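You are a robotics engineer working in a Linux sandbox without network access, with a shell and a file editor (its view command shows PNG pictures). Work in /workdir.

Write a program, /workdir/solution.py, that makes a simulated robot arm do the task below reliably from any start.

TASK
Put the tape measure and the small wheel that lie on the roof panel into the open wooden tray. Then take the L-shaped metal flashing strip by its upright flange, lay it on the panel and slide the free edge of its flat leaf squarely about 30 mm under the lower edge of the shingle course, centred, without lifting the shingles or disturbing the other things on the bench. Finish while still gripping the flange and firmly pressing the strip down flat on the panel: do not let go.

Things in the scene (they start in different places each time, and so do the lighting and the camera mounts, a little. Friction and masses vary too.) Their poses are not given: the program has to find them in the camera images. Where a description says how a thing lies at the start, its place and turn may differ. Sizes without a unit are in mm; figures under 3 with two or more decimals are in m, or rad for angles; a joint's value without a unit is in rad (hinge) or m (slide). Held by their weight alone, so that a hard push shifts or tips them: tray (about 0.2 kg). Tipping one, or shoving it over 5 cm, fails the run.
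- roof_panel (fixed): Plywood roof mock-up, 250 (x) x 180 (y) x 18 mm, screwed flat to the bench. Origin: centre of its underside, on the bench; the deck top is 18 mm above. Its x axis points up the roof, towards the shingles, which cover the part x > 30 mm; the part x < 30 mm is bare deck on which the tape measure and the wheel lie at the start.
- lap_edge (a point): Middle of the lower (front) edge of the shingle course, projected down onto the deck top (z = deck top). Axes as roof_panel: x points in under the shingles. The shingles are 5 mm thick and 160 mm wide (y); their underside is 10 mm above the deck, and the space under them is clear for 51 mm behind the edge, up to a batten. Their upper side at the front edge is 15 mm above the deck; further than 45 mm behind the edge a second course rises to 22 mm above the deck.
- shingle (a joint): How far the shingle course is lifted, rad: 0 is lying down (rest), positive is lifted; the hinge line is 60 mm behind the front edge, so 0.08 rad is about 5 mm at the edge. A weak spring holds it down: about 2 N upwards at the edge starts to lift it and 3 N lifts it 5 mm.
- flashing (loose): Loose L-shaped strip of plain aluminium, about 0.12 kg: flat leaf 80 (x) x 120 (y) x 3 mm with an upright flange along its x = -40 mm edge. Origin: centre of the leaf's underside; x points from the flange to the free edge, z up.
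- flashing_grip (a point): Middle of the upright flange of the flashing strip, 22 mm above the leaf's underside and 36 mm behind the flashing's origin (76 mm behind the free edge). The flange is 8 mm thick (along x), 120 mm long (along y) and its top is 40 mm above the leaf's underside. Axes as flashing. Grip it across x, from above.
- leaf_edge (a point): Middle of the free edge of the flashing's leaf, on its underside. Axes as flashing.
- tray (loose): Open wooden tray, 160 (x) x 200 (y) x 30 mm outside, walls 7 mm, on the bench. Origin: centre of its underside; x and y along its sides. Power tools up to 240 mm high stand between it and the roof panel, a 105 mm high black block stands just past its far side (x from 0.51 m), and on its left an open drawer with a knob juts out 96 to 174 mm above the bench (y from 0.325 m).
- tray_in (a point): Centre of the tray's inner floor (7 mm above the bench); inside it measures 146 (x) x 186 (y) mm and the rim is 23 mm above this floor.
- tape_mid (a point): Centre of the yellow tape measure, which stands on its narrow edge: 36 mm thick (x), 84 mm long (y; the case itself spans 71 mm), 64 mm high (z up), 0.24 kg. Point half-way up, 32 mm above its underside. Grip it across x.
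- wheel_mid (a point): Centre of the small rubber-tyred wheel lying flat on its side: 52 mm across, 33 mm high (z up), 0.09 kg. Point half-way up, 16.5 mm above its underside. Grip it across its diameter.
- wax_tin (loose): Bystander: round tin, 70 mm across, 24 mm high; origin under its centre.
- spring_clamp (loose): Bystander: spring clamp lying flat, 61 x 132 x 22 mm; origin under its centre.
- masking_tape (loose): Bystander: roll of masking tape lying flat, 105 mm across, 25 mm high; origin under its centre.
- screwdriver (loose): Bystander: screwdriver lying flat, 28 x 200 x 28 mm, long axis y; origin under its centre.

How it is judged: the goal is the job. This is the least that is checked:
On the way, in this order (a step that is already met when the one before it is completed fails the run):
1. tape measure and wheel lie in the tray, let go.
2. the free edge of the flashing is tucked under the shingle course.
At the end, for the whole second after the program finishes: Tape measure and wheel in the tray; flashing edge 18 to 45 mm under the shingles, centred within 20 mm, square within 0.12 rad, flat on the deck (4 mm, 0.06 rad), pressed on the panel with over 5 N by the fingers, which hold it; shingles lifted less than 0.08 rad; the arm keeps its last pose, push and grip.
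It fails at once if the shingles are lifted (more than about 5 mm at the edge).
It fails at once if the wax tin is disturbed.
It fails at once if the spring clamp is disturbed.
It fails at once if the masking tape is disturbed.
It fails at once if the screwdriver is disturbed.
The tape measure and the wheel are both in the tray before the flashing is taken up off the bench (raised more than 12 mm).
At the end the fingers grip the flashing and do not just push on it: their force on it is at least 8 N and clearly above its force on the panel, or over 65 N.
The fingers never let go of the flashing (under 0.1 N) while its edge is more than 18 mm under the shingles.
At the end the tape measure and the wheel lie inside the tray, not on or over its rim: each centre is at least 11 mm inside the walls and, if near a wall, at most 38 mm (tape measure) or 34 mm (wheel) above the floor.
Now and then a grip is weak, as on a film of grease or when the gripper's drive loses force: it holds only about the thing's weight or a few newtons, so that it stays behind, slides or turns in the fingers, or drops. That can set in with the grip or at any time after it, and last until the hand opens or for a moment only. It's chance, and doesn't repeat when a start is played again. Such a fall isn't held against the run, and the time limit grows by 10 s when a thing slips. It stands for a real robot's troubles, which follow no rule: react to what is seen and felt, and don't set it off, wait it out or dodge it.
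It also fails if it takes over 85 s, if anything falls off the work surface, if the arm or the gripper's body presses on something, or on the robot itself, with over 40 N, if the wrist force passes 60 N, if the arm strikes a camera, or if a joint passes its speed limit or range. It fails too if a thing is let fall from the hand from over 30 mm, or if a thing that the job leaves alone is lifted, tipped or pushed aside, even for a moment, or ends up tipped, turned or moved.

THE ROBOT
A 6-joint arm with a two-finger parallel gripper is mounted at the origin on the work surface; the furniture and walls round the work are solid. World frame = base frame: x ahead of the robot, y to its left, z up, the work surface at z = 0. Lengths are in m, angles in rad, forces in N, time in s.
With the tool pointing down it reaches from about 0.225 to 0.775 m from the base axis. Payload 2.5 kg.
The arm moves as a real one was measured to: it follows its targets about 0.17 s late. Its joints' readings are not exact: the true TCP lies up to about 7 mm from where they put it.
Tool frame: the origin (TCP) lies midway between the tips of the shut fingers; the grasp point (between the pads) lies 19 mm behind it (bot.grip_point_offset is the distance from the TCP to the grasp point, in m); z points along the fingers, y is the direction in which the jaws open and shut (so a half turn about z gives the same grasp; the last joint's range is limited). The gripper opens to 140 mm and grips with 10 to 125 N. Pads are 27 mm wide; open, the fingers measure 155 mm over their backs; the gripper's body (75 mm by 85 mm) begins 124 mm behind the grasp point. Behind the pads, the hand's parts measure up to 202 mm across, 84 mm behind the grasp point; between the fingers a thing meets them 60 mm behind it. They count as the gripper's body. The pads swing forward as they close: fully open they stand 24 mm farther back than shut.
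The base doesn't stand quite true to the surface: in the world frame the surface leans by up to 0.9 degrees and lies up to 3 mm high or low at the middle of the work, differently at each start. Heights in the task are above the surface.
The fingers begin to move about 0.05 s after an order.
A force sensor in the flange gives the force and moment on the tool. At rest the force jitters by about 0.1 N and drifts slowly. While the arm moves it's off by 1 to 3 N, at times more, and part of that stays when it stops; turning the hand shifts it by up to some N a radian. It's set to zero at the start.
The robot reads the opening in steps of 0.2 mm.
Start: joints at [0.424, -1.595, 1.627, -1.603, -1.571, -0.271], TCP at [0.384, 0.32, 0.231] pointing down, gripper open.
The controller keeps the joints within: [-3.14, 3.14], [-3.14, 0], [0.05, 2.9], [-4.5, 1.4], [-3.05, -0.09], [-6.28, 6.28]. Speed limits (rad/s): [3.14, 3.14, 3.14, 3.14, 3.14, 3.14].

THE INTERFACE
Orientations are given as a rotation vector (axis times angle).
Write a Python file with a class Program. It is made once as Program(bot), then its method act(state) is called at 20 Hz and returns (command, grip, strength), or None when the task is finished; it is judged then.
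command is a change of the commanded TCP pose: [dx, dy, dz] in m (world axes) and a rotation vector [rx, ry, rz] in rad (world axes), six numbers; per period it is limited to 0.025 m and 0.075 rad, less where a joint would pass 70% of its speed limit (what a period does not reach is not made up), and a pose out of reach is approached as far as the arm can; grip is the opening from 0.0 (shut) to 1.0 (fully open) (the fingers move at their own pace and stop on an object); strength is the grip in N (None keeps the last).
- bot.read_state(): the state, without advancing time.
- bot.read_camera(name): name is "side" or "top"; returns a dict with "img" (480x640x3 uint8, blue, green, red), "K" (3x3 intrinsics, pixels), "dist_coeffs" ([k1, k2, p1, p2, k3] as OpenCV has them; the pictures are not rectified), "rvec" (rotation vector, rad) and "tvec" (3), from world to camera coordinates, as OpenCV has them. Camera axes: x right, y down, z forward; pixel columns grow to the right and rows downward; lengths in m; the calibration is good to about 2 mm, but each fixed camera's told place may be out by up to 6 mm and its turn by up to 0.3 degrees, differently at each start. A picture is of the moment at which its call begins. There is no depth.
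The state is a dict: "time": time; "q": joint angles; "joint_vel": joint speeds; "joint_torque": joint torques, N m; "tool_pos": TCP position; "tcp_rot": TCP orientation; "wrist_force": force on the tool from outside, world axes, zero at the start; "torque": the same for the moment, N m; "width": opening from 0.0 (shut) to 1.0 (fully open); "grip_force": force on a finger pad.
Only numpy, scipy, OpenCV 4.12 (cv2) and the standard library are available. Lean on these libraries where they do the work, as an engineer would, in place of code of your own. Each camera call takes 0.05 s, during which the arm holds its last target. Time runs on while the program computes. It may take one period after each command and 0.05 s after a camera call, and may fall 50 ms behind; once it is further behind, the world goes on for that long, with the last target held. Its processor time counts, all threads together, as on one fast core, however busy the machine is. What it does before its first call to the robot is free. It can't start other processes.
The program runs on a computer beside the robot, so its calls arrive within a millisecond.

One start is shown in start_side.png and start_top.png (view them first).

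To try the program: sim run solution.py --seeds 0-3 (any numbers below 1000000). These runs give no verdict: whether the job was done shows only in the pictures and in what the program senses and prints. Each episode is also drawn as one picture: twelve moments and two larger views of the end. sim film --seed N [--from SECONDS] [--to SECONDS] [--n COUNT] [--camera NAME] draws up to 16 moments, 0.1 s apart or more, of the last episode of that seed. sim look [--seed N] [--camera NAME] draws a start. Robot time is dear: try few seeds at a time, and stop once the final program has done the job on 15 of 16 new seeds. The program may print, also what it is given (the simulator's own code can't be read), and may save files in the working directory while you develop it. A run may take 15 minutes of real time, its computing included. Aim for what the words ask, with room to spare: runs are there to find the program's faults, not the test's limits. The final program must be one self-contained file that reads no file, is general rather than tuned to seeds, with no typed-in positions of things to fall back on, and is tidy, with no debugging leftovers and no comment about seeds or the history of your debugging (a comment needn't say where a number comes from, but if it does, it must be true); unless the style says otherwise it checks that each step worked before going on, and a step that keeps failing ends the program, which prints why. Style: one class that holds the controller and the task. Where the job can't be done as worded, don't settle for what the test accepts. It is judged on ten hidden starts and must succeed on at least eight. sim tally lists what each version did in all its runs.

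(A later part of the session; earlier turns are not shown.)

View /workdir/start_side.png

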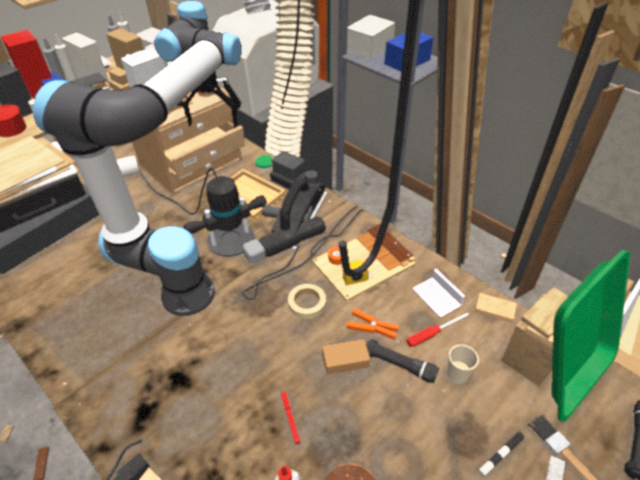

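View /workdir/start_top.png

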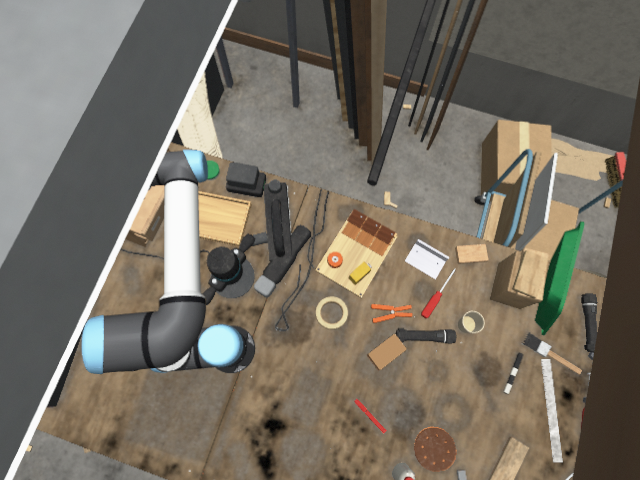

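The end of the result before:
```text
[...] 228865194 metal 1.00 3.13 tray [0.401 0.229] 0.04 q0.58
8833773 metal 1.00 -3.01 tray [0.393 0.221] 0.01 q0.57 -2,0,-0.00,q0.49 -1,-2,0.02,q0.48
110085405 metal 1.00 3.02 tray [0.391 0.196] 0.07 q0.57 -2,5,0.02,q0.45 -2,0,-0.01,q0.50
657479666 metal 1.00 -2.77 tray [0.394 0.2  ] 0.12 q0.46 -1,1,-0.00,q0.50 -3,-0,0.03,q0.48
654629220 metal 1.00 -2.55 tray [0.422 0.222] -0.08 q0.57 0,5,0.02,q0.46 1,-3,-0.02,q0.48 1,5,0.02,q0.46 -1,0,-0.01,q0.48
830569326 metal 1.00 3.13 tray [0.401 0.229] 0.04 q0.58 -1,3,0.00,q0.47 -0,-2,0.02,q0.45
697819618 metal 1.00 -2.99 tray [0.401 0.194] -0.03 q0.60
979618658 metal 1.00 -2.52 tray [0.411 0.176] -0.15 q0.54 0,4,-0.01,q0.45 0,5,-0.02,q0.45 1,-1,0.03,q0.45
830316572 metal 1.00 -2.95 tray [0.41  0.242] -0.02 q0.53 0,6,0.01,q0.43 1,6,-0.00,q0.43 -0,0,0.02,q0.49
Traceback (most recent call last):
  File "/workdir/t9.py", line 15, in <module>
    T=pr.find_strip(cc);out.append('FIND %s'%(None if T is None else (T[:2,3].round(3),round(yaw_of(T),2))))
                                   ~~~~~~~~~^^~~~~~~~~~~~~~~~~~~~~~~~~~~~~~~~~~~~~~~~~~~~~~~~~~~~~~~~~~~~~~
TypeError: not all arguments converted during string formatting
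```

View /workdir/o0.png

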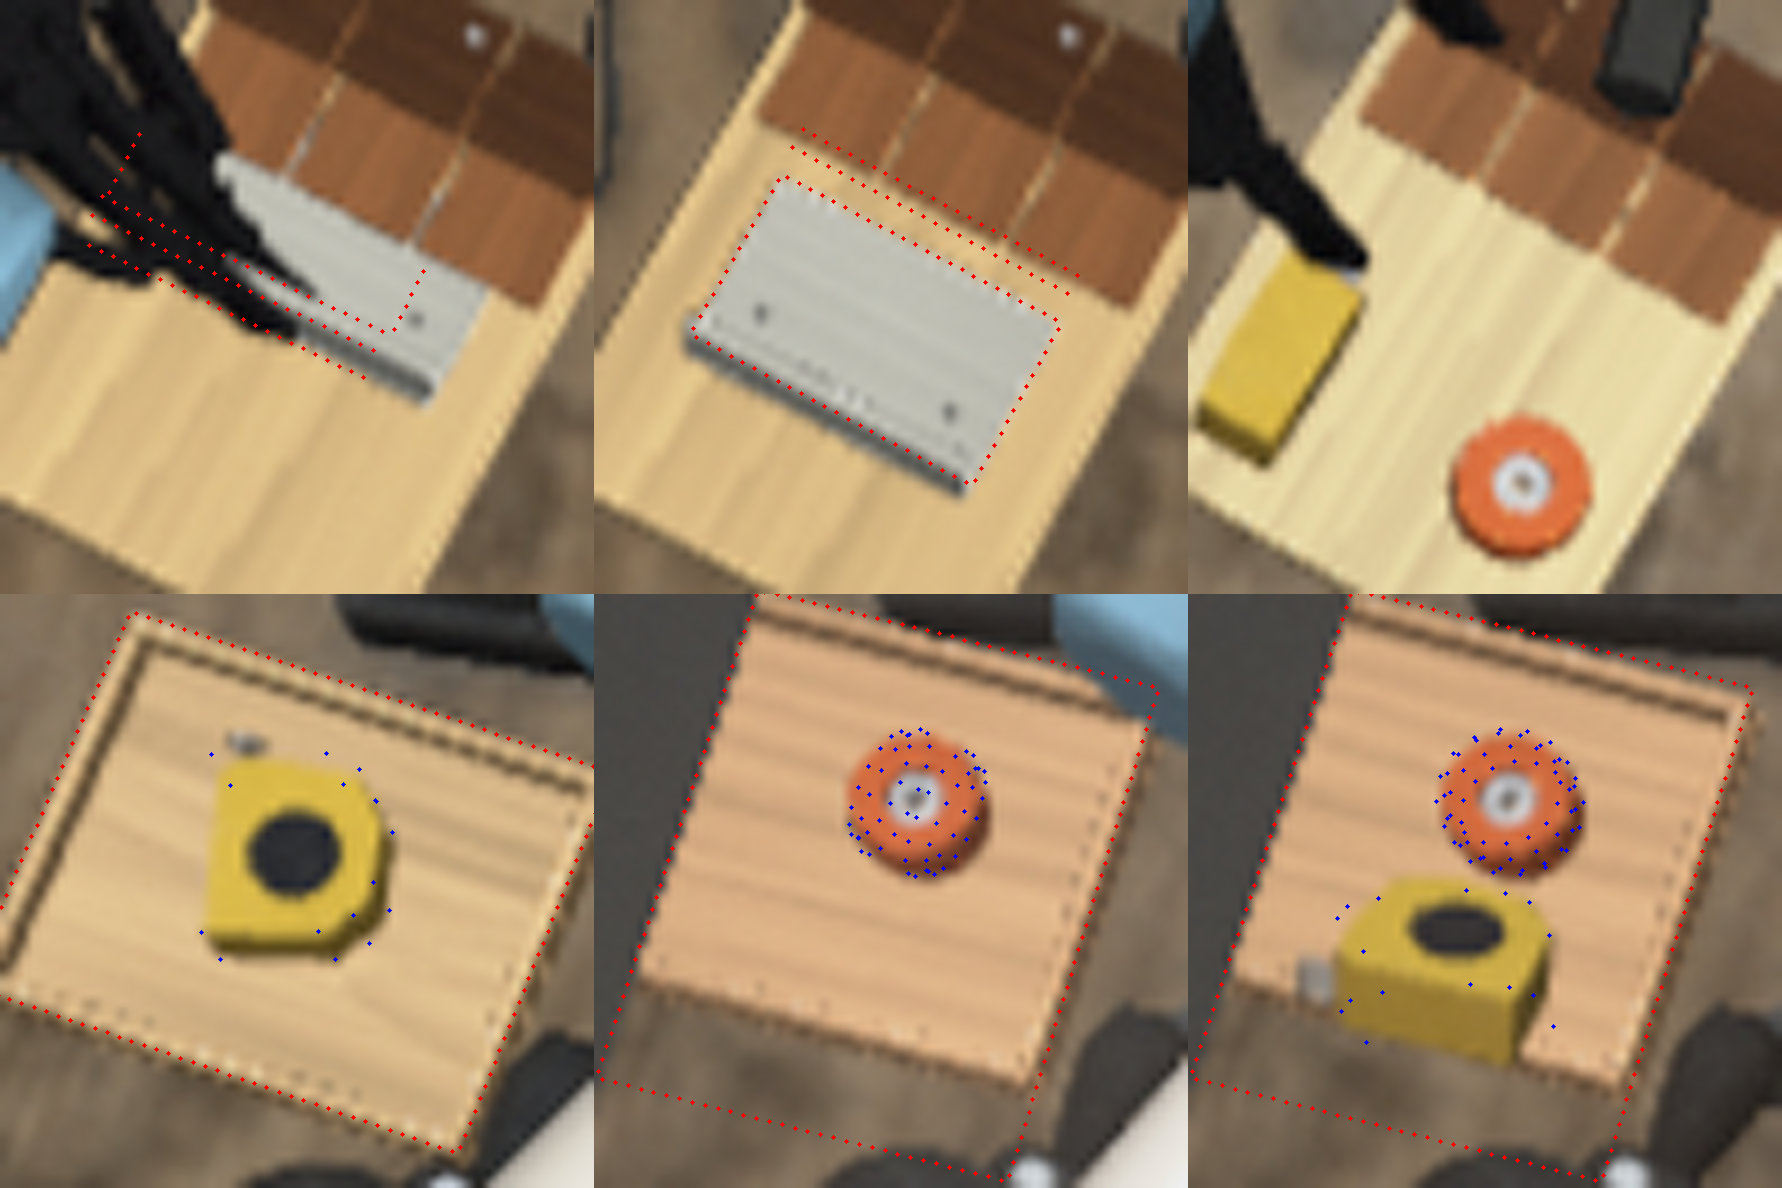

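```bash
cd /workdir && wc -l solution.py && cat solution.py | head -620
```

```bash
cd /workdir && cat t9.py; cat dev.py; cat t8.py; sim tally
```

```text
1079 solution.py
"""Clear the roof panel into the tray, then tuck the flashing under the shingles.

The arm's shoulder housing meets the router's handle when the base joint turns below
about -0.37 rad, so the hand cannot hang straight over the panel or the flashing.  Hence:
  * all work on the panel is done with the hand leaning in from the left;
  * the flashing is fetched by reaching backwards over the shoulder, stood on a clear part
    of the bench, and gripped again with the lean that the panel needs.
Motions are planned in joint space and sent as the matching steps of the TCP.
"""
import cv2
import numpy as np
from scipy.optimize import least_squares
from scipy.spatial.transform import Rotation

cv2.setNumThreads(1)

# ---------------------------------------------------------------- robot
DT = 0.05
SHOULDER_Z, UPPER_ARM, FOREARM, SIDE_OFFSET, WRIST, HAND = 0.163, 0.425, 0.392, 0.134, 0.1, 0.343866
Q_MIN = np.array([-0.35, -3.125, 0.2, -4.4, -2.98, -6.1])
Q_MAX = np.array([3.1, -0.1, 2.8, 1.37, -0.2, 6.1])
MAX_STEP, MAX_TURN = 0.0248, 0.0745
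STROKE, PAD_HALF_WIDTH, PAD_THICKNESS = 0.14, 0.0135, 0.0075
UP = np.array([0.0, 0.0, 1.0])
# Joints 1 to 5 on the way from reaching forwards to reaching backwards over the shoulder.
OVER_THE_SHOULDER = np.array([[1.3, -1.9, 1.25, -0.85, -1.1], [2.0, -2.05, 0.95, -0.15, -0.95],
                              [2.5, -2.42, 0.72, 0.6, -1.0], [2.6, -2.8, 0.45, 0.92, -1.4]])
# Joints 1 to 5 of two high postures; between them they uncover the whole bench for the top camera.
ASIDE = np.array([OVER_THE_SHOULDER[0], [0.3, -1.6, 1.4, -1.4, -1.57]])

# ---------------------------------------------------------------- fixed furniture to keep clear of
CAPSULES = np.array([  # end, end, radius
    [0.335, -0.055, 0.066, 0.338, -0.053, 0.120, 0.015],   # saw: handle
    [0.338, -0.053, 0.120, 0.362, -0.043, 0.148, 0.015],
    [0.362, -0.043, 0.148, 0.408, -0.024, 0.157, 0.015],
    [0.408, -0.024, 0.157, 0.461, 0.000, 0.150, 0.015],
    [0.461, 0.000, 0.150, 0.546, 0.038, 0.112, 0.018],
    [0.350, -0.045, 0.050, 0.560, 0.040, 0.050, 0.045],    # saw: body
    [0.226, -0.041, 0.030, 0.435, -0.098, 0.032, 0.034],   # saw: motor
    [0.226, 0.080, 0.030, 0.226, 0.080, 0.205, 0.052],     # router: motor
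    [0.115, 0.118, 0.108, 0.343, 0.055, 0.108, 0.024]])    # router: handles
BOXES = np.array([  # low corner, high corner
    [0.51, 0.08, 0.0, 0.61, 0.225, 0.105],                 # black block
    [0.23, 0.325, 0.096, 0.54, 0.60, 0.174],               # open drawer
    [0.21, 0.39, 0.0, 0.55, 0.65, 0.29],                   # chest of drawers
    [0.64, 0.20, 0.0, 1.00, 0.80, 0.90]])                  # extractor and its hose
REGRIP_PLACE = np.array([-0.22, 0.24])                     # bare bench behind the robot
CRUISE_Z = (0.26, 0.35)                                    # over the power tools, past the chest

# ---------------------------------------------------------------- the things
DECK_Z, TRAY_FLOOR_Z, LAP_X = 0.018, 0.007, 0.030
FLANGE_X, LEAF_EDGE_X, LEAF_Z = -0.036, 0.040, 0.003
LAY_DEPTH, TUCK_DEPTH = -0.014, 0.030                      # of the leaf's edge under the shingles
CARRY_GRIP, FINAL_GRIP, SLIDE_PUSH, FINAL_PUSH = 60.0, 90.0, 3.0, 18.0
TAPE_HULL = np.array([(s * x, y, z - 32) for x, z in ((35.5, 0), (35.5, 44), (29, 57), (16, 64))
                      for s in (1, -1) for y in (18, -18)]) / 1000
WHEEL_HULL = np.array([(r * np.cos(a), r * np.sin(a), z) for a in np.arange(16) * np.pi / 8
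                       for r, z in ((22, -16.5), (26, -10), (26, 10), (22, 16.5))]) / 1000
# Each way an item can rest: its hull about its centre, with its longer side along x.
RESTS = {"tape measure": [TAPE_HULL, TAPE_HULL[:, [0, 2, 1]], TAPE_HULL[:, [2, 1, 0]]],
         "wheel": [WHEEL_HULL, WHEEL_HULL[:, [0, 2, 1]]]}
PANEL_EDGES = [((-125, -90, 18), (25, -90, 18)), ((-125, 90, 18), (25, 90, 18)),
               ((-125, -90, 18), (-125, 90, 18)), ((30, -80, 31), (30, 80, 31)),
               ((30, -80, 33), (72, -80, 33)), ((30, 80, 33), (72, 80, 33)),
               ((75, -80, 37), (75, 80, 37))]
TRAY_CORNERS = np.array([(-80, -100, 30), (80, -100, 30), (80, 100, 30), (-80, 100, 30)])
TRAY_INSIDE = np.array([0.073, 0.093])
TRAY_EDGES = list(zip(TRAY_CORNERS, np.roll(TRAY_CORNERS, 1, axis=0)))

CELL = 0.006
BENCH = np.stack(np.meshgrid(np.arange(-0.42, 0.68, CELL), np.arange(-0.8, 0.5, CELL), indexing="ij"), -1)


# ================================================================ geometry
def grid(*axes):
    """Every combination of the given values, one flat array per axis."""
    return [a.ravel() for a in np.meshgrid(*axes, indexing="ij")]


def vec(x, y, z):
    return np.stack(np.broadcast_arrays(x, y, z), -1).astype(float)


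def frame(x_axis, y_axis, z_axis, origin):
    top = np.stack(np.broadcast_arrays(x_axis, y_axis, z_axis, origin), -1)
    return np.concatenate([top, np.broadcast_to([0, 0, 0, 1.0], top.shape[:-2] + (1, 4))], -2)


def pose(x, y, z, yaw=0.0):
    c, s = np.cos(yaw), np.sin(yaw)
    return frame(vec(c, s, 0), vec(-s, c, 0), UP, vec(x, y, z))


def yaw_of(T):
    return np.arctan2(T[1, 0], T[0, 0])


def apply(T, points):
    """Points (n, 3) seen through one or many transforms."""
    return np.asarray(points, float) @ np.swapaxes(T[..., :3, :3], -1, -2) + T[..., None, :3, 3]


def shifted(T, shift):
    return pose(*np.moveaxis(np.asarray(shift, float), -1, 0)) @ T


def hand_pose(point, jaw_yaw, lean, depth=0.0):
    """Level jaws along jaw_yaw, the wrist leaning to their left, the TCP depth past the point."""
    y = vec(np.cos(jaw_yaw), np.sin(jaw_yaw), 0)
    z = vec(np.sin(lean) * np.sin(jaw_yaw), -np.sin(lean) * np.cos(jaw_yaw), -np.cos(lean))
    return frame(np.cross(y, z), y, z, point + np.asarray(depth)[..., None] * z)


def pad_setback(width):
    """How far the pads stand behind the TCP at an opening: they swing on 0.1 m links."""
    return 0.1 * (0.9988 - np.sqrt(1 - (width / 0.2 - 0.049) ** 2))


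def flange_grip(along, lean, gap=0.0):
    """TCP pose in the flashing's frame: across the flange, the inner fingertip gap above the leaf."""
    tcp_z = LEAF_Z + gap + PAD_HALF_WIDTH * abs(np.sin(lean))
    return hand_pose(vec(FLANGE_X, along - 0.017 * np.sin(lean), tcp_z), 0 * lean, lean)


# ================================================================ kinematics
def skeleton(q):
    """Elbow, end of the forearm, the arm's sideways axis, wrist centre and TCP pose."""
    q1, q2, q3, q4, q5, q6 = np.moveaxis(np.asarray(q, float)[..., None], -2, 0)
    ahead = np.concatenate([np.cos(q1), np.sin(q1), 0 * q1], -1)
    left = np.cross(UP, ahead)

    def along(angle):
        return np.cos(angle) * ahead - np.sin(angle) * UP

    elbow = SHOULDER_Z * UP + UPPER_ARM * along(q2)
    fore = elbow + FOREARM * along(q2 + q3)
    axis5 = along(q2 + q3 + q4 + np.pi / 2)
    centre = fore + SIDE_OFFSET * left + WRIST * axis5
    z = np.sin(q5) * along(q2 + q3 + q4) + np.cos(q5) * left
    x = np.cos(q6) * axis5 + np.sin(q6) * np.cross(z, axis5)
    return elbow, fore, left, centre, frame(x, np.cross(z, x), z, centre + HAND * z)


def fk(q):
    return skeleton(q)[-1]


def wrap(angle, near=0.0, period=2 * np.pi):
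    return (angle - near + period / 2) % period - period / 2 + near


def ik(T, roll=0.0, backwards=False):
    """Joint angles for TCP poses, the last joint near roll; NaN where out of range."""
    x, y, z, tcp = np.moveaxis(T[..., :3, :], -1, 0)
    centre = tcp - HAND * z
    with np.errstate(invalid="ignore"):
        skew = np.arcsin(SIDE_OFFSET / np.hypot(centre[..., 0], centre[..., 1]))
        q1 = wrap(np.arctan2(centre[..., 1], centre[..., 0]) + (np.pi + skew if backwards else -skew))
        ahead = vec(np.cos(q1), np.sin(q1), 0)
        q5 = -np.arccos((z * np.cross(UP, ahead)).sum(-1))
        pitch = np.arctan2(z[..., 2], -(z * ahead).sum(-1))
        axis5 = -np.sin(pitch)[..., None] * ahead - np.cos(pitch)[..., None] * UP
        fore = centre - WRIST * axis5
        out, high = (fore * ahead).sum(-1), fore[..., 2] - SHOULDER_Z
        q3 = np.arccos((out ** 2 + high ** 2 - UPPER_ARM ** 2 - FOREARM ** 2) / (2 * UPPER_ARM * FOREARM))
        q2 = -np.arctan2(high, out) - np.arctan2(FOREARM * np.sin(q3), UPPER_ARM + FOREARM * np.cos(q3))
        q2 = wrap(q2, -np.pi / 2)
        q6 = np.arctan2(-(axis5 * y).sum(-1), (axis5 * x).sum(-1))
        q = np.stack([q1, q2, q3, wrap(pitch - q2 - q3, -np.pi / 2), q5, wrap(q6, roll)], -1)
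    return np.where(((q >= Q_MIN) & (q <= Q_MAX)).all(-1, keepdims=True), q, np.nan)


def nearest_roll(q, roll):
    """The same grasp with the last joint turned by half turns towards roll, away from its limits."""
    return np.r_[q[:5], wrap(q[5], np.clip(roll, -2, 2), np.pi)]


def reaches_backwards(q):
    return skeleton(q)[3][:2] @ [np.cos(q[0]), np.sin(q[0])] < 0


def body_spheres(q, width):
    """Centres and radii of spheres that cover the forearm, the wrist and the hand."""
    elbow, fore, left, centre, T = skeleton(q)
    corner, z = fore + SIDE_OFFSET * left, T[..., :3, 2]
    rods = [(elbow, fore, 8), (fore - 0.015 * left, corner, 5), (corner, centre, 4),
            (centre - 0.015 * z, centre + 0.185 * z, 7)]
    arm = np.concatenate([np.linspace(a, b, n, axis=-2) for a, b, n in rods], -2)
    finger = [(width / 2, -0.012, 0.014), (width / 2, -0.04, 0.014), (width / 2 + 0.01, -0.07, 0.018),
              (0.043 + 0.27 * width, -0.103, 0.022), (0.04 + 0.15 * width, -0.135, 0.022), (0.012, -0.1, 0.02)]
    hand = np.array([(0, s * y, back, r) for y, back, r in finger for s in (1, -1)])
    return (np.concatenate([arm, apply(T, hand[:, :3])], -2),
            np.r_[np.full(arm.shape[-2], 0.042), hand[:, 3]])


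def distance(points, capsules=CAPSULES, boxes=BOXES):
    """Distance from each point to the nearest obstacle."""
    p = points[..., None, :]
    start, span = capsules[:, :3], capsules[:, 3:6] - capsules[:, :3]
    t = np.clip(((p - start) * span).sum(-1) / (span * span).sum(-1), 0, 1)
    to_capsules = np.linalg.norm(p - start - t[..., None] * span, axis=-1) - capsules[:, 6]
    to_boxes = np.linalg.norm(p - np.clip(p, boxes[:, :3], boxes[:, 3:]), axis=-1)
    return np.minimum(to_capsules.min(-1), to_boxes.min(-1))


def clearance(q, width, capsules=CAPSULES):
    centres, radii = body_spheres(q, width)
    return (distance(centres, capsules) - radii).min(-1)


def best_posture(q, cost, width, capsules=CAPSULES, wanted=0.025):
    """Index of the cheapest reachable posture, where less clearance than wanted costs dearly."""
    order = np.flatnonzero(np.isfinite(q[:, 0] + cost))
    order = order[np.argsort(cost[order])]
    best, best_cost = None, np.inf
    for start in range(0, len(order), 64):
        batch = order[start:start + 64]
        if cost[batch[0]] >= best_cost:
            break
        gap = clearance(q[batch], width, capsules)
        total = np.where(gap > 0.004, cost[batch] + 60 * np.maximum(0, wanted - gap), np.inf)
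        if total.min() < best_cost:
            best, best_cost = batch[total.argmin()], total.min()
    return best


def raised(q, height):
    """The posture with the TCP straight above where it is at q."""
    if not reaches_backwards(q):
        return ik(shifted(fk(q), height * UP), q[5])
    # Nearly stretched out, the arm rises from the shoulder while the wrist keeps the TCP in line.
    ahead, swing = np.array([np.cos(q[0]), np.sin(q[0]), 0]), np.array([[0, 1, 0, 0, 0, 0], [0, 0, 0, 1, 0, 0]])
    goal = fk(q)[:3, 3] + height * UP
    return q + least_squares(lambda k: [ahead, UP] @ (fk(q + k @ swing)[:3, 3] - goal), [0, 0]).x @ swing


def column(q, *heights):
    return [raised(q, height) for height in heights]


def way_up(q):
    """Postures from q straight up to where the hand can move freely."""
    if reaches_backwards(q):
        return column(q, 0.03, 0.06) if fk(q)[2, 3] < 0.08 else [q]
    _, y, z = fk(q)[:3, 3]
    rise = np.interp(y, (0.2, 0.28), CRUISE_Z) - z
    return column(q, *np.linspace(0, rise, 4)[1:]) if rise > 0 else [q]


def route(start, goal):
    """Waypoints up, across the power tools or over the shoulder as needed, and down to the goal."""
    up, down = way_up(start), way_up(goal)[::-1]
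    chain = OVER_THE_SHOULDER.copy()
    chain[0, 0] = np.clip(min(start[0], goal[0]), chain[0, 0], chain[1, 0])
    chain = chain[(chain[:, 3] - start[3]) * (chain[:, 3] - goal[3]) < -0.01][::1 if goal[3] > start[3] else -1]
    if len(chain) or reaches_backwards(start):
        across = list(np.c_[chain, np.linspace(start[5], goal[5], len(chain) + 2)[1:-1]])
    else:
        direct = np.linspace(start, goal, 20)
        if clearance(direct, STROKE).min() > 0.04 and fk(direct)[:, 2, 3].min() > 0.09:
            return [goal]
        across = [way_up(q)[-1] for q in np.linspace(up[-1], down[0], 10)[1:-1]]
    return up + across + down + [goal]


def timed_path(waypoints, speed, blend):
    """One posture per period along the waypoints, with rounded corners and soft ends."""
    dense = np.vstack([np.linspace(a, b, 16)[:-1] for a, b in zip(waypoints, waypoints[1:])] + [waypoints[-1]])
    T = fk(dense)
    turn = Rotation.from_matrix(T[1:, :3, :3] @ np.swapaxes(T[:-1, :3, :3], 1, 2)).magnitude()
    needed = np.max([np.linalg.norm(np.diff(T[:, :3, 3], axis=0), axis=1) / speed, turn / 1.4,
                     abs(np.diff(dense, axis=0)).max(1) / 1.7], axis=0)
    times = np.r_[0, np.cumsum(needed + 1e-9)]
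    ticks = np.linspace(0, times[-1], int(times[-1] / DT) + 2)
    window = np.hanning(int(blend / DT) + 2)[1:-1]
    joints = [np.pad(np.interp(ticks, times, column), len(window) - 1, "edge") for column in dense.T]
    return np.array([np.convolve(j, window / window.sum(), "valid") for j in joints]).T[1:]


# ================================================================ vision
def project(cam, points):
    p = np.asarray(points, float) @ cam["R"].T + cam["tvec"]
    n = p[..., :2] / p[..., 2:]
    r2 = (n * n).sum(-1, keepdims=True)
    k1, k2, _, _, k3 = cam["dist_coeffs"]
    return n * (1 + r2 * (k1 + r2 * (k2 + r2 * k3))) * np.diag(cam["K"])[:2] + cam["K"][:2, 2]


def eye(cam):
    return -cam["R"].T @ cam["tvec"]


def on_plane(cam, pixel, z):
    n = cv2.undistortPoints(np.array([[pixel]], float), cam["K"], cam["dist_coeffs"]).ravel()
    ray = cam["R"].T @ [*n, 1]
    return eye(cam) + ray * (z - eye(cam)[2]) / ray[2]


def sample(image, pixels):
    return cv2.remap(image, pixels.astype(np.float32), None, cv2.INTER_LINEAR)


def arm_mask(cam, q, width):
    """Where in the picture the arm may be."""
    centres, radii = body_spheres(q, width)
    elbow, _, left, _, _ = skeleton(q)
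    upper = np.linspace(SHOULDER_Z * UP, elbow, 8) + SIDE_OFFSET * left
    hubs = [p + s * left for p in (SHOULDER_Z * UP, elbow) for s in (0, 0.07, 0.15)]
    centres, radii = np.vstack([centres, upper, hubs, [0.05 * UP]]), np.r_[radii, np.full(15, 0.06)]
    sizes = cam["K"][0, 0] * (1.15 * radii + 0.004) / np.linalg.norm(centres - eye(cam), axis=1)
    mask = np.zeros(cam["img"].shape[:2], np.float32)
    for (u, v), size in zip(project(cam, centres), sizes):
        cv2.circle(mask, (int(round(u)), int(round(v))), int(round(size)), 1, -1)
    return mask


def climb(score, start, step, rounds=5):
    """Maximise score, which rates many parameter vectors at once, on a shrinking grid."""
    best, offsets = np.array(start, float), np.transpose(grid(*[np.arange(-2, 3)] * len(start)))
    for level in range(rounds):
        trials = best + offsets * np.array(step) / 2 ** level
        scores = score(trials, level)
        best = trials[scores.argmax()]
    return best, scores.max()


def edge_points(segments):
    """Points every 5 mm along segments given in mm, and the segments' directions."""
    points, directions = [], []
    for a, b in np.array(segments, float) / 1000:
        count = int(np.linalg.norm(b - a) / 0.005)
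        points.append(a + (np.arange(count)[:, None] + 0.5) / count * (b - a))
        directions.append(np.tile((b - a) / np.linalg.norm(b - a), (count, 1)))
    return np.vstack(points), np.vstack(directions)


def strip_edges(cam, T, covered=0):
    """The edges of the flashing that the camera can see; the leaf's last covered mm are hidden."""
    x, _, z = apply(np.linalg.inv(T), [eye(cam)])[0]
    first, last = min(25, -32 + max(0, -37 * x / z)), 40 - covered
    across = [(-32, 40), (-40, 40), (-32, 3) if x > 0 else (-40, 0)] + ([] if covered else [(40, 2)])
    return ([((at, -60, high), (at, 60, high)) for at, high in across]
            + [((first, y, 2), (last, y, 2)) for y in (-60, 60)])


def bare_metal(cam, T):
    """Share of the leaf and the flange's top that looks like aluminium if the flashing is at T."""
    y = np.linspace(-0.05, 0.05, 9)
    pixels = project(cam, apply(T, np.vstack([vec(FLANGE_X, y, 0.04), vec(0.02, y, LEAF_Z)])))[None]
    blue, _, red = sample(cam["img"], pixels)[0, sample(cam["arm"], pixels)[0] == 0].T
    return ((blue > 0.8 * red) & (blue > 100)).sum() / max(len(blue), 6)


def edge_scorer(cam, segments, guess):
    """A function that rates poses near the guess by the contrast across the unhidden edges."""
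    points, directions = edge_points(segments)
    pixels = project(cam, apply(guess, points))
    tangent = project(cam, apply(guess, points + 0.001 * directions)) - pixels
    normal = tangent[:, ::-1] * [1, -1] / np.linalg.norm(tangent, axis=1, keepdims=True)
    seen = sample(cam["arm"], pixels[None])[0] < 0.5
    points, normal, count = points[seen], normal[seen], max(seen.sum(), len(seen) / 4)

    def score(poses, level):
        if not seen.any():
            return np.zeros(len(poses))
        at, across = project(cam, apply(poses, points)), normal * max(1.0, 1.6 - 0.4 * level)
        one, other = sample(cam["img"], at + across), sample(cam["img"], at - across)
        contrast = np.linalg.norm(one - other, axis=-1)
        on_hand = (sample(cam["arm"], at) > 0) & (np.minimum(one, other).max(-1) < 60)
        return (contrast / (contrast + 80) * ~on_hand).sum(-1) / count
    return score


def fit_edges(cam, segments, guess, step=(0.004, 0.004, 0.05)):
    """Slide and turn a flat-lying thing until its edges match the picture."""
    score, z = edge_scorer(cam, segments, guess), guess[2, 3]
    (x, y, yaw), quality = climb(lambda k, level: score(pose(k[:, 0], k[:, 1], z, k[:, 2]), level),
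                                 (*guess[:2, 3], yaw_of(guess)), step)
    return pose(x, y, z, yaw), quality


def find_rectangle(cam, feature, z, size, allowed):
    """Pose of the rectangle at height z that stands out most from its surround."""
    rows, cols = np.nonzero(allowed)
    part = np.s_[rows.min():rows.max() + 1, cols.min():cols.max() + 1]
    cells = BENCH[part]
    pixels = project(cam, vec(cells[..., 0], cells[..., 1], z))
    view = sample(feature.astype(np.float32), pixels)
    view[sample(cam["arm"], pixels) > 0] = np.median(view)
    reach = int(np.hypot(*size) / 2 / CELL) + 3
    offsets = np.dstack(np.mgrid[-reach:reach + 1, -reach:reach + 1]) * CELL
    found = []
    for yaw in np.arange(-9, 9) * np.pi / 18:
        outside = (abs(offsets @ pose(0, 0, 0, yaw)[:2, :2]) - np.array(size) / 2).max(-1)
        inner, outer = (outside < 0) & (outside > -0.03), (outside >= 0) & (outside < 0.012)
        kernel = (inner / inner.sum() - outer / outer.sum()).astype(np.float32)
        response = np.where(allowed[part], cv2.filter2D(view, -1, kernel), -np.inf)
        found.append((response.max(), *cells.reshape(-1, 2)[response.argmax()], yaw))
    _, x, y, yaw = max(found)
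    return pose(x, y, 0, yaw)


def silhouette(cam, points, pixels):
    """How much of each pixel the convex hull of the points covers."""
    uv = project(cam, points)
    hull = uv[cv2.convexHull(uv.astype(np.float32), returnPoints=False).ravel()]
    sides = np.roll(hull, -1, axis=0) - hull
    normals = sides[:, ::-1] * [1, -1] / np.linalg.norm(sides, axis=1, keepdims=True)
    return 0.5 - 0.5 * np.tanh(1.25 * (pixels @ normals.T - (hull * normals).sum(1)).max(1))


def colour_blob(cam, name):
    """Outline of the yellow tape measure or the orange wheel, or None."""
    blue, green, red = cv2.split(cam["img"] + 1)
    warm, yellow = (red - green) / red, (green - blue) / green
    if name == "wheel":
        mask = (warm > 0.42) & (yellow > 0.2) & (red > 120)
    else:
        level = yellow * (warm < 0.3) * (green > 55)
        mask = level > max(0.46, 0.72 * cv2.blur(level, (5, 5)).max())
    mask = cv2.morphologyEx(mask.astype(np.uint8), cv2.MORPH_CLOSE, cv2.getStructuringElement(cv2.MORPH_CROSS, (3, 3)))
    blobs = []
    for outline in cv2.findContours(mask, cv2.RETR_EXTERNAL, cv2.CHAIN_APPROX_NONE)[0]:
        hull = cv2.convexHull(outline)
        area, (_, sides, _) = cv2.contourArea(hull), cv2.minAreaRect(hull)
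        if area > 50 and cv2.contourArea(outline) > 0.6 * area and max(sides) < min(36, 2.8 * min(sides)):
            blobs.append((area, hull))
    return max(blobs, key=lambda b: b[0])[1] if blobs else None


def fit_blob(cam, outline, hull, z):
    """Pose at height z in which the hull best fills the outline, and the misfit."""
    filled = cv2.fillConvexPoly(np.zeros(cam["img"].shape[:2], np.uint8), outline, 1)
    u, v, w, h = cv2.boundingRect(outline)
    pixels = np.clip(np.transpose(grid(np.arange(u - 4, u + w + 4), np.arange(v - 4, v + h + 4))), 0, (639, 479))
    seen = filled[pixels[:, 1], pixels[:, 0]]
    middle, sides, angle = cv2.minAreaRect(outline)
    angle = np.radians(angle + 90 * (sides[0] < sides[1]))
    centre = on_plane(cam, middle, z)
    along = on_plane(cam, np.add(middle, (np.cos(angle), np.sin(angle))), z) - centre
    fit = least_squares(lambda k: silhouette(cam, apply(pose(k[0], k[1], z, k[2]), hull), pixels) - seen,
                        [*centre[:2], np.arctan2(along[1], along[0])], x_scale=[0.003, 0.003, 0.1], max_nfev=8)
    return pose(fit.x[0], fit.x[1], z, fit.x[2]), 2 * fit.cost / seen.sum()


def finger_scorer(cam, empty, T, width):
    """A function that rates shifts of the hand by how well its dark fingertips match the picture.

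    empty is the same camera's picture without the hand in it.
    """
    tip, half = -pad_setback(width) - 0.0015, width / 2     # blur makes the dark tips look shorter
    tcp = project(cam, T[:3, 3])
    pixels = tcp + np.transpose(grid(np.arange(-32, 33), np.arange(-32, 33)))

    def cover(x, y, z):
        corners = np.transpose(grid((-x, x), y, z))
        return np.max([silhouette(cam, apply(T, corners * (1, s, 1)), pixels) for s in (1, -1)], axis=0)

    pads = cover(PAD_HALF_WIDTH, (half, half + PAD_THICKNESS), (tip, tip - 0.06))
    around = cover(PAD_HALF_WIDTH + 0.01, (half - 0.01, half + 0.018), (tip + 0.012, tip - 0.04))
    links = np.maximum(cover(0.021, (half - 0.005, half + 0.025), (tip - 0.05, tip - 0.1)),
                       cover(0.024, (0, 0.066 + 0.27 * width), (-0.085, -0.25)))
    used = (around > 0.5) & (links < 0.2)
    red, behind = cam["img"][..., 2], empty["img"][..., 2]
    black = np.percentile(sample(red, pixels[None]), 2)
    contrast = np.maximum(behind - black, 1)
    evidence = ((np.clip((behind - red) / contrast, 0, 1) - 0.5) * np.clip(contrast / 40 - 0.5, 0, 1)).astype(np.float32)

    def score(shifts):
        if not used.any():
            return np.zeros(len(shifts))
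        moved = project(cam, T[:3, 3] + shifts) - tcp
        return 4 * sample(evidence, pixels[used] + moved[:, None]) @ (pads[used] - 0.5) / used.sum()
    return score


# ================================================================ controller and task
class Program:
    """Each step of the job is a generator that yields one joint target per control period."""

    def __init__(self, bot):
        self.bot = bot
        self.state = None
        self.q = None                   # commanded joint angles
        self.opening = STROKE           # commanded opening, m
        self.strength = CARRY_GRIP
        self.held_width = 0.0           # opening at which the thing in hand was gripped
        self.rest = np.zeros(3)         # wrist force just before the last touch
        self.side_shift = np.zeros(3)   # makes the side camera agree with the top one
        self.offset = None              # arm's reading minus the cameras', reaching forwards
        self.back_offset = None         # the same, reaching backwards
        self.bench_z = 0.0              # arm's reading of the bench's height on the tray's side
        self.empty = None               # both cameras' pictures with the hand away from the work
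        self.panel = self.tray = None
        self.script = self.run()

    def act(self, state):
        self.state = state
        if self.q is None:
            self.q = state["q"].copy()
        try:
            target = next(self.script)
        except StopIteration:
            return None
        except RuntimeError as error:
            self.say(f"giving up: {error}")
            return None
        command, self.q = self.tcp_step(target), target
        return command, self.opening / STROKE, self.strength

    def say(self, text):
        print(f"{self.state['time']:5.1f} s  {text}")

    def run(self):
        top = self.photo("top")
        self.empty = top, self.photo("side")
        self.panel = self.find_panel(top)
        strip = self.find_strip(top)
        if strip is None:
            raise RuntimeError("the flashing was not found")
        self.align_side_camera(self.panel, PANEL_EDGES)
        yield from self.clear_panel(top)
        self.align_side_camera(strip, strip_edges(self.empty[1], strip))
        yield from self.fit_flashing(strip)

    # ------------------------------------------------------------ motion
    def tcp_step(self, target):
        a, b = fk([self.q, target])
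        return np.r_[b[:3, 3] - a[:3, 3], Rotation.from_matrix(b[:3, :3] @ a[:3, :3].T).as_rotvec()]

    def step(self, target):
        """Command a posture, over more than one period if the controller would clip the step."""
        if not (target >= Q_MIN - 0.012).all():
            raise RuntimeError("a pose is out of the arm's reach")
        command = self.tcp_step(target)
        size = max(np.linalg.norm(command[:3]) / MAX_STEP, np.linalg.norm(command[3:]) / MAX_TURN)
        yield from np.linspace(self.q, target, int(size) + 2)[1:]

    def rise(self, height):
        yield from self.step(raised(self.q, height))

    def travel(self, *waypoints, speed=0.47, blend=0.5, stop=None):
        """Move through postures; False if stop() cut the move short."""
        waypoints = np.vstack([self.q, *waypoints])
        if not np.isfinite(waypoints).all():
            raise RuntimeError("a pose is out of the arm's reach")
        for q in timed_path(waypoints, speed, blend):
            yield from self.step(q)
            if stop and stop():
                return False
        return True

    def wait(self, seconds):
        for _ in range(round(seconds / DT)):
            yield self.q

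    def settle(self):
        """Wait for the arm to catch up with its target."""
        for _ in range(14):
            yield self.q
            if abs(self.state["q"] - self.q).max() < 8e-4:
                return

    def force(self):
        return self.state["wrist_force"] - self.rest

    def touch_down(self, quick, slow, speed=0.013):
        """Sink quickly, then slowly, by up to these depths until just touching; False if nothing is felt."""
        yield from self.settle()
        readings = []
        for _ in range(3):
            yield self.q
            readings.append(self.state["wrist_force"])
        self.rest = np.mean(readings, axis=0)
        start, touched = fk(self.q)[2, 3], False
        for pace, floor in ((0.025, start - quick), (speed, start - quick - slow)):
            touched = False
            while not touched and fk(self.q)[2, 3] > floor + 1e-4:
                yield from self.rise(-pace * DT)
                touched = self.force()[2] > 2.5
            if touched:
                # The arm lags its target, so the target jumps back past the contact to brake it.
                yield from self.rise(self.state["tool_pos"][2] - fk(self.q)[2, 3] + 0.004)
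                yield from self.rise(-0.004 if pace == speed else -0.002)
                yield from self.wait(0.05 if pace == speed else 0.2)
        return touched

    # ------------------------------------------------------------ gripper
    def width(self):
        return self.state["width"] * STROKE

    def open_to(self, width):
        self.opening = width
        for _ in range(20):
            yield self.q
            if abs(self.width() - width) < 0.002:
                return

    def grasp(self, narrowest, widest):
        """Shut the fingers; True if they hold something of such a width firmly."""
        self.opening, self.strength = 0.0, CARRY_GRIP
        widths = []
        for _ in range(24):
            yield self.q
            widths.append(self.width())
            if len(widths) > 4 and np.ptp(widths[-3:]) < 0.0003:
                break
        self.held_width = widths[-1]
        if narrowest < self.held_width < widest and not self.weak():
            return True
        self.say(f"poor grip: {1000 * self.held_width:.0f} mm, {self.state['grip_force']:.0f} N")
        return False

    def lost(self):
        return self.width() < 0.5 * self.held_width

    def weak(self):
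        return self.state["grip_force"] < 0.5 * CARRY_GRIP

    def carry(self, goal, can_turn_back):
```

```text
from lg import *
from solution import *
import glob,os,time
tiles=[]
for f in sorted(glob.glob('data/r_*'),key=os.path.getmtime):
    S,P=load(f[7:-4]);pr=Program(None);tops=[p for p in P if p[0]=='top'];c0=tops[0][2]
    pr.panel=pr.find_panel(c0);st=pr.find_strip(c0);c=tops[2][2];pr.tray=pr.find_tray(c)
    q=fit_edges(c,TRAY_EDGES,pr.tray,(.0005,.0005,.005))[1];out=[]
    for n,s_,cc in tops:
        if s_['time']>40 and s_['tool_pos'][2]<.06:
            dep=LAY_DEPTH if apply(np.linalg.inv(pr.panel),[s_['tool_pos']])[0,0]<-.04 else TUCK_DEPTH
            e=pr.tucked(dep);T,qq=fit_edges(cc,strip_edges(cc,e,max(0,1000*dep)),e,(.002,.008 if dep<0 else .004,.02));E_=np.linalg.inv(e)@T
            out.append('%.0f,%.0f,%.2f,q%.2f'%(1e3*E_[0,3],1e3*E_[1,3],yaw_of(E_),qq))
        elif s_['time']>45:
            T=pr.find_strip(cc);out.append('FIND %s'%(None if T is None else (T[:2,3].round(3),round(yaw_of(T),2))))
    print(f[7:-4],'metal %.2f'%bare_metal(c0,st),'%.2f'%yaw_of(st),'tray',pr.tray[:2,3],'%.2f q%.2f'%(yaw_of(pr.tray),q),*out[:4],*[o for o in out[4:] if 'FIND' in o])
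    c=tops[4][2];u,v=project(c,[.41,.21,0]).astype(int);im=np.clip(cv2.resize(c['img'][v-35:v+35,u-40:u+40],None,fx=4,fy=4,interpolation=cv2.INTER_CUBIC),0,255).astype(np.uint8)
    for p in project(c,apply(pr.tray,edge_points(TRAY_EDGES)[0])):cv2.circle(im,tuple(((p-(u-40,v-35)+.5)*4).astype(int)),1,(0,0,255),-1)
    tiles.append(im)
tiles=tiles[-24:]
while len(tiles)%6:tiles.append(0*im)
cv2.imwrite('o0.png',np.vstack([np.hstack(tiles[i:i+6]) for i in range(0,len(tiles),6)]))
import pickle as _p, time as _t, traceback as _tb, os as _os
exec(open('/workdir/solution.py').read())
_Base=Program
class Program(_Base):
    def __init__(s,bot):
        _Base.__init__(s,bot);s._log=[];s._id=None;s._n=0
    def _put(s,x):
        with open(s._file,'ab') as f:_p.dump(x,f)
    def photo(s,name):
        c=_Base.photo(s,name);s._put(('photo',name,s.state,{**c,'img':c['img'].astype(np.uint8),'arm':c['arm'].astype(np.uint8)}));return c
    def act(s,st):
        if s._id is None:
            s._id='%d'%(_t.time_ns()%10**9);s._file='/workdir/data/r_%s.pkl'%s._id;print('log',s._id)
        try: r=_Base.act(s,st)
        except Exception: _tb.print_exc();print(_tb.format_exc());return None
        s._put(('st',st,s.q.copy(),s.opening,s.strength));return r
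    def measure_offset(s):
        o=_Base.measure_offset(s);s.say('  offset %s'%(None if o is None else (1000*o).round(1)));return o
    def touch_down(s,quick,slow,speed=.013):
        z=fk(s.q)[2,3];r=yield from _Base.touch_down(s,quick,slow,speed);s.say('  touch %s after %.1f of %.0f+%.0f'%(r,1000*(z-fk(s.q)[2,3]),1000*quick,1000*slow));return r
    def grasp(s,a,b):
        r=yield from _Base.grasp(s,a,b);s.say('  grasp %.1f mm, lean %.0f, clearance %.0f'%(1000*s.held_width,np.degrees(np.arccos(-fk(s.q)[2,2])),1000*clearance(s.q,s.held_width,s.obstacles())));return r
    def strip_error(s,depth):
        e=yield from _Base.strip_error(s,depth)
        s.say('  strip error None' if e is None else '  strip error %s %.3f'%((1000*e[:2,3]).round(1),yaw_of(e)))
        return e
# offline Monte Carlo of the planners and of path clearances (furniture, bench, self)
import numpy as np,sys,pickle
from solution import *
np.set_printoptions(precision=2,suppress=True,linewidth=200)
rng=np.random.default_rng(int(sys.argv[2]));U=rng.uniform
STRIP=np.array([(x,y,z) for y in(-.06,0,.06) for x,z in((.04,0),(0,0),(-.04,0),(-.04,.04))])
def selfgap(Q,w,pts=None):
    out=[]
    for q in Q:
        el,fo,le,ce,T=skeleton(q);sh=SHOULDER_Z*UP
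        caps=np.array([np.r_[sh+.138*le,el+.138*le,.055],np.r_[sh,sh+.15*le,.062],np.r_[el,el+.15*le,.062],np.r_[0,0,0,sh,.075],np.r_[el,fo,.042]])
        c,r=body_spheres(q,w);c,r=c[21:],r[21:]
        if pts is not None:c=np.vstack([c,apply(T,pts)]);r=np.r_[r,np.zeros(len(pts))]
        out.append((distance(c,caps,BOXES+9)-r).min())
    return min(out)
def chk(a,b,w,pts=None):
    p=timed_path(np.vstack([a,*route(a,b)]),.47,.5);T=fk(p)
    return np.array([clearance(p,w).min(),1 if pts is None else distance(apply(T,pts)).min(),selfgap(p[::2],w,pts),T[:,2,3].min(),(p-Q_MIN).min(),len(p)/20])
res={};fail=[]
def add(k,v):
    res.setdefault(k,[]).append(v)
    if k in('lay','grasp','carry') and v[0]<.014: print(k,v.round(3).tolist(),P.panel[:2,3].round(3).tolist(),round(yaw_of(P.panel),2),n,T[:2,3].round(3).tolist(),round(yaw_of(T),2),tg if k=='lay' else '')
N=int(sys.argv[1])
for i in range(N):
    P=Program(None);P.q=np.array([.424,-1.595,1.627,-1.603,-1.571,-.271]);P.offset=U(-.005,.005,3)
    P.panel=pose(U(.43,.495),U(-.3,-.245),0,U(-.5,-.1));P.tray=pose(U(.385,.43),U(.19,.225),0,U(-.15,.15));P.bench_z=0
    sg=rng.choice([-1,1])
    items={'tape measure':(P.panel@pose(U(-.07,-.04),sg*U(.043,.053),.05,U(-.35,.15)),RESTS['tape measure'][0]),'wheel':(P.panel@pose(U(-.07,-.04),-sg*U(.043,.053),.0345,0),WHEEL_HULL)}
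    show=nearest_roll(ik(hand_pose(P.panel[:3,3]+(0,.045,.13),-.35,.75)),P.q[5])
    if np.isnan(show[0]): fail.append('show');continue
    add('to show',chk(P.q,show,.14));P.q=show
    try:
      for n in sorted(items,key=lambda n:-items[n][0][1,3]):
        T,h=items[n];o=[np.r_[t[:2,3],0,t[:3,3],np.linalg.norm(hh[:,:2],axis=1).max()] for m,(t,hh) in items.items() if m!=n]
        r=P.plan_item_grasp(T,h,o)
        if r is None: raise RuntimeError('grasp %s %s %.2f'%(n,T[:2,3].round(3)*100,yaw_of(T)))
        g,w=r;add('approach',chk(P.q,raised(g,.075),w+.03));P.q=g;P.held_width=w;ih=np.linalg.inv(fk(g))@shifted(T,P.offset)
        add('grasp',np.array([clearance(g,.085,P.obstacles()),np.arccos(-fk(g)[2,2]),w]))
        pl=P.plan_item_place(ih,h,o);add('carry',chk(g,raised(pl,.035),w,apply(ih,h[::3])));items[n]=(shifted(fk(pl)@ih,-P.offset),h)
        add('roll',np.array([abs(pl[5])]))
        nx=np.r_[raised(show,.04)[:5],pl[5]];add('back',chk(pl,nx,w+.022));P.q=nx
      a=np.r_[ASIDE[0],pl[5]];add('aside',chk(pl,a,w+.022))
      strip=pose(U(.415,.555),U(-.515,-.43),0,np.pi+U(-.25,.8));fl=apply(strip,[(FLANGE_X,0,0)])[0]
      if P.plan_tuck_grip(strip) or P.plan_strip_grasp(strip,False): add('fwd',np.ones(1))
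      pn=P.plan_strip_grasp(strip,True)
      if pn is None: raise RuntimeError('strip %s %.2f'%(fl*100,yaw_of(strip)))
      sh=nearest_roll(np.array([np.arctan2(fl[1],fl[0])+3.35,-2.97,.3,.9,-1.57,-.5]),a[5]);add('over',chk(a,sh,.08))
      t=ik(strip@flange_grip(*pn),backwards=True);g=nearest_roll(t,sh[5]);add('to strip',chk(sh,raised(g,.075),.08));add('pick',np.r_[pn,g[1:3]])
      add('nearby',chk(g,np.r_[min(2.85,g[0]+.25),-2.9,.3,.9,-1.57,g[5]],.03))
      turn=pose(0,0,0,g[5]-t[5]);grip=flange_grip(*pn)@turn;tg=P.plan_tuck_grip()
      if tg is None: raise RuntimeError('tuck')
      rs=P.plan_regrip_place(grip,flange_grip(*tg)@turn);pl=ik(rs@grip,np.clip(g[5],-2,2));add('return',chk(g,raised(pl,.055),.01,apply(np.linalg.inv(grip),STRIP)))
      sw=ik(rs@flange_grip(*np.linspace(pn,tg,6).T,.009)@turn,pl[5]);add('swing',np.r_[selfgap(sw,.03),sw[:,0].max(),sw[:,2].max(),*tg])
      grip=flange_grip(*tg)@turn;lay=ik(shifted(P.tucked(LAY_DEPTH),P.offset)@grip,np.clip(sw[-1,5],-2,2));add('to deck',chk(sw[-1],raised(lay,.045),.01,apply(np.linalg.inv(grip),STRIP)));add('lay',np.array([clearance(lay,.01,P.obstacles())]))
    except Exception as e: fail.append(repr(e))
np.set_printoptions(precision=3)
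print('path columns: furniture gap, load gap, self gap, lowest tcp, joint margin, seconds')
for k,v in res.items(): print('%-9s'%k,len(v),'min',np.min(v,0),'max',np.max(v,0))
print(len(fail),*fail,sep='\n')
version 1, probe.py: 2 runs, on seeds 0-1; peak wrist force 0 N, highest fall 0 mm, largest shift of a thing to be left alone 0 mm
version 2, probe.py: 14 runs, on seeds 2-15; peak wrist force 0 N, highest fall 0 mm, largest shift of a thing to be left alone 0 mm
version 3, probe2.py: 1 runs, on seeds 0; peak wrist force 2 N, highest fall 0 mm, largest shift of a thing to be left alone 0 mm
version 4, probe3.py: 1 runs, on seeds 0; peak wrist force 1 N, highest fall 0 mm, largest shift of a thing to be left alone 0 mm
version 5, probe3.py: 2 runs, on seeds 1-2; peak wrist force 1 N, highest fall 0 mm, largest shift of a thing to be left alone 0 mm
version 6, probe4.py: 1 runs, on seeds 0; peak wrist force 2 N, highest fall 0 mm, largest shift of a thing to be left alone 0 mm
version 7, probe5.py: 8 runs, on seeds 3-10; peak wrist force 2 N, highest fall 0 mm, largest shift of a thing to be left alone 0 mm
version 8, probe6.py: 1 runs, on seeds 3; peak wrist force 60 N, highest fall 0 mm, largest shift of a thing to be left alone 0 mm
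version 9, dev.py: 7 runs, on seeds 0-6; peak wrist force 60 N, highest fall 3 mm, largest shift of a thing to be left alone 0 mm
version 10, probe7.py: 1 runs, on seeds 7; peak wrist force 60 N, highest fall 0 mm, largest shift of a thing to be left alone 0 mm
version 11, dev.py: 4 runs, on seeds 1,6-8; peak wrist force 43 N, highest fall 3 mm, largest shift of a thing to be left alone 0 mm
version 12, dev.py: 6 runs, on seeds 20-25; peak wrist force 61 N, highest fall 30 mm, largest shift of a thing to be left alone 30 mm
The program as it stands hasn't run.
```

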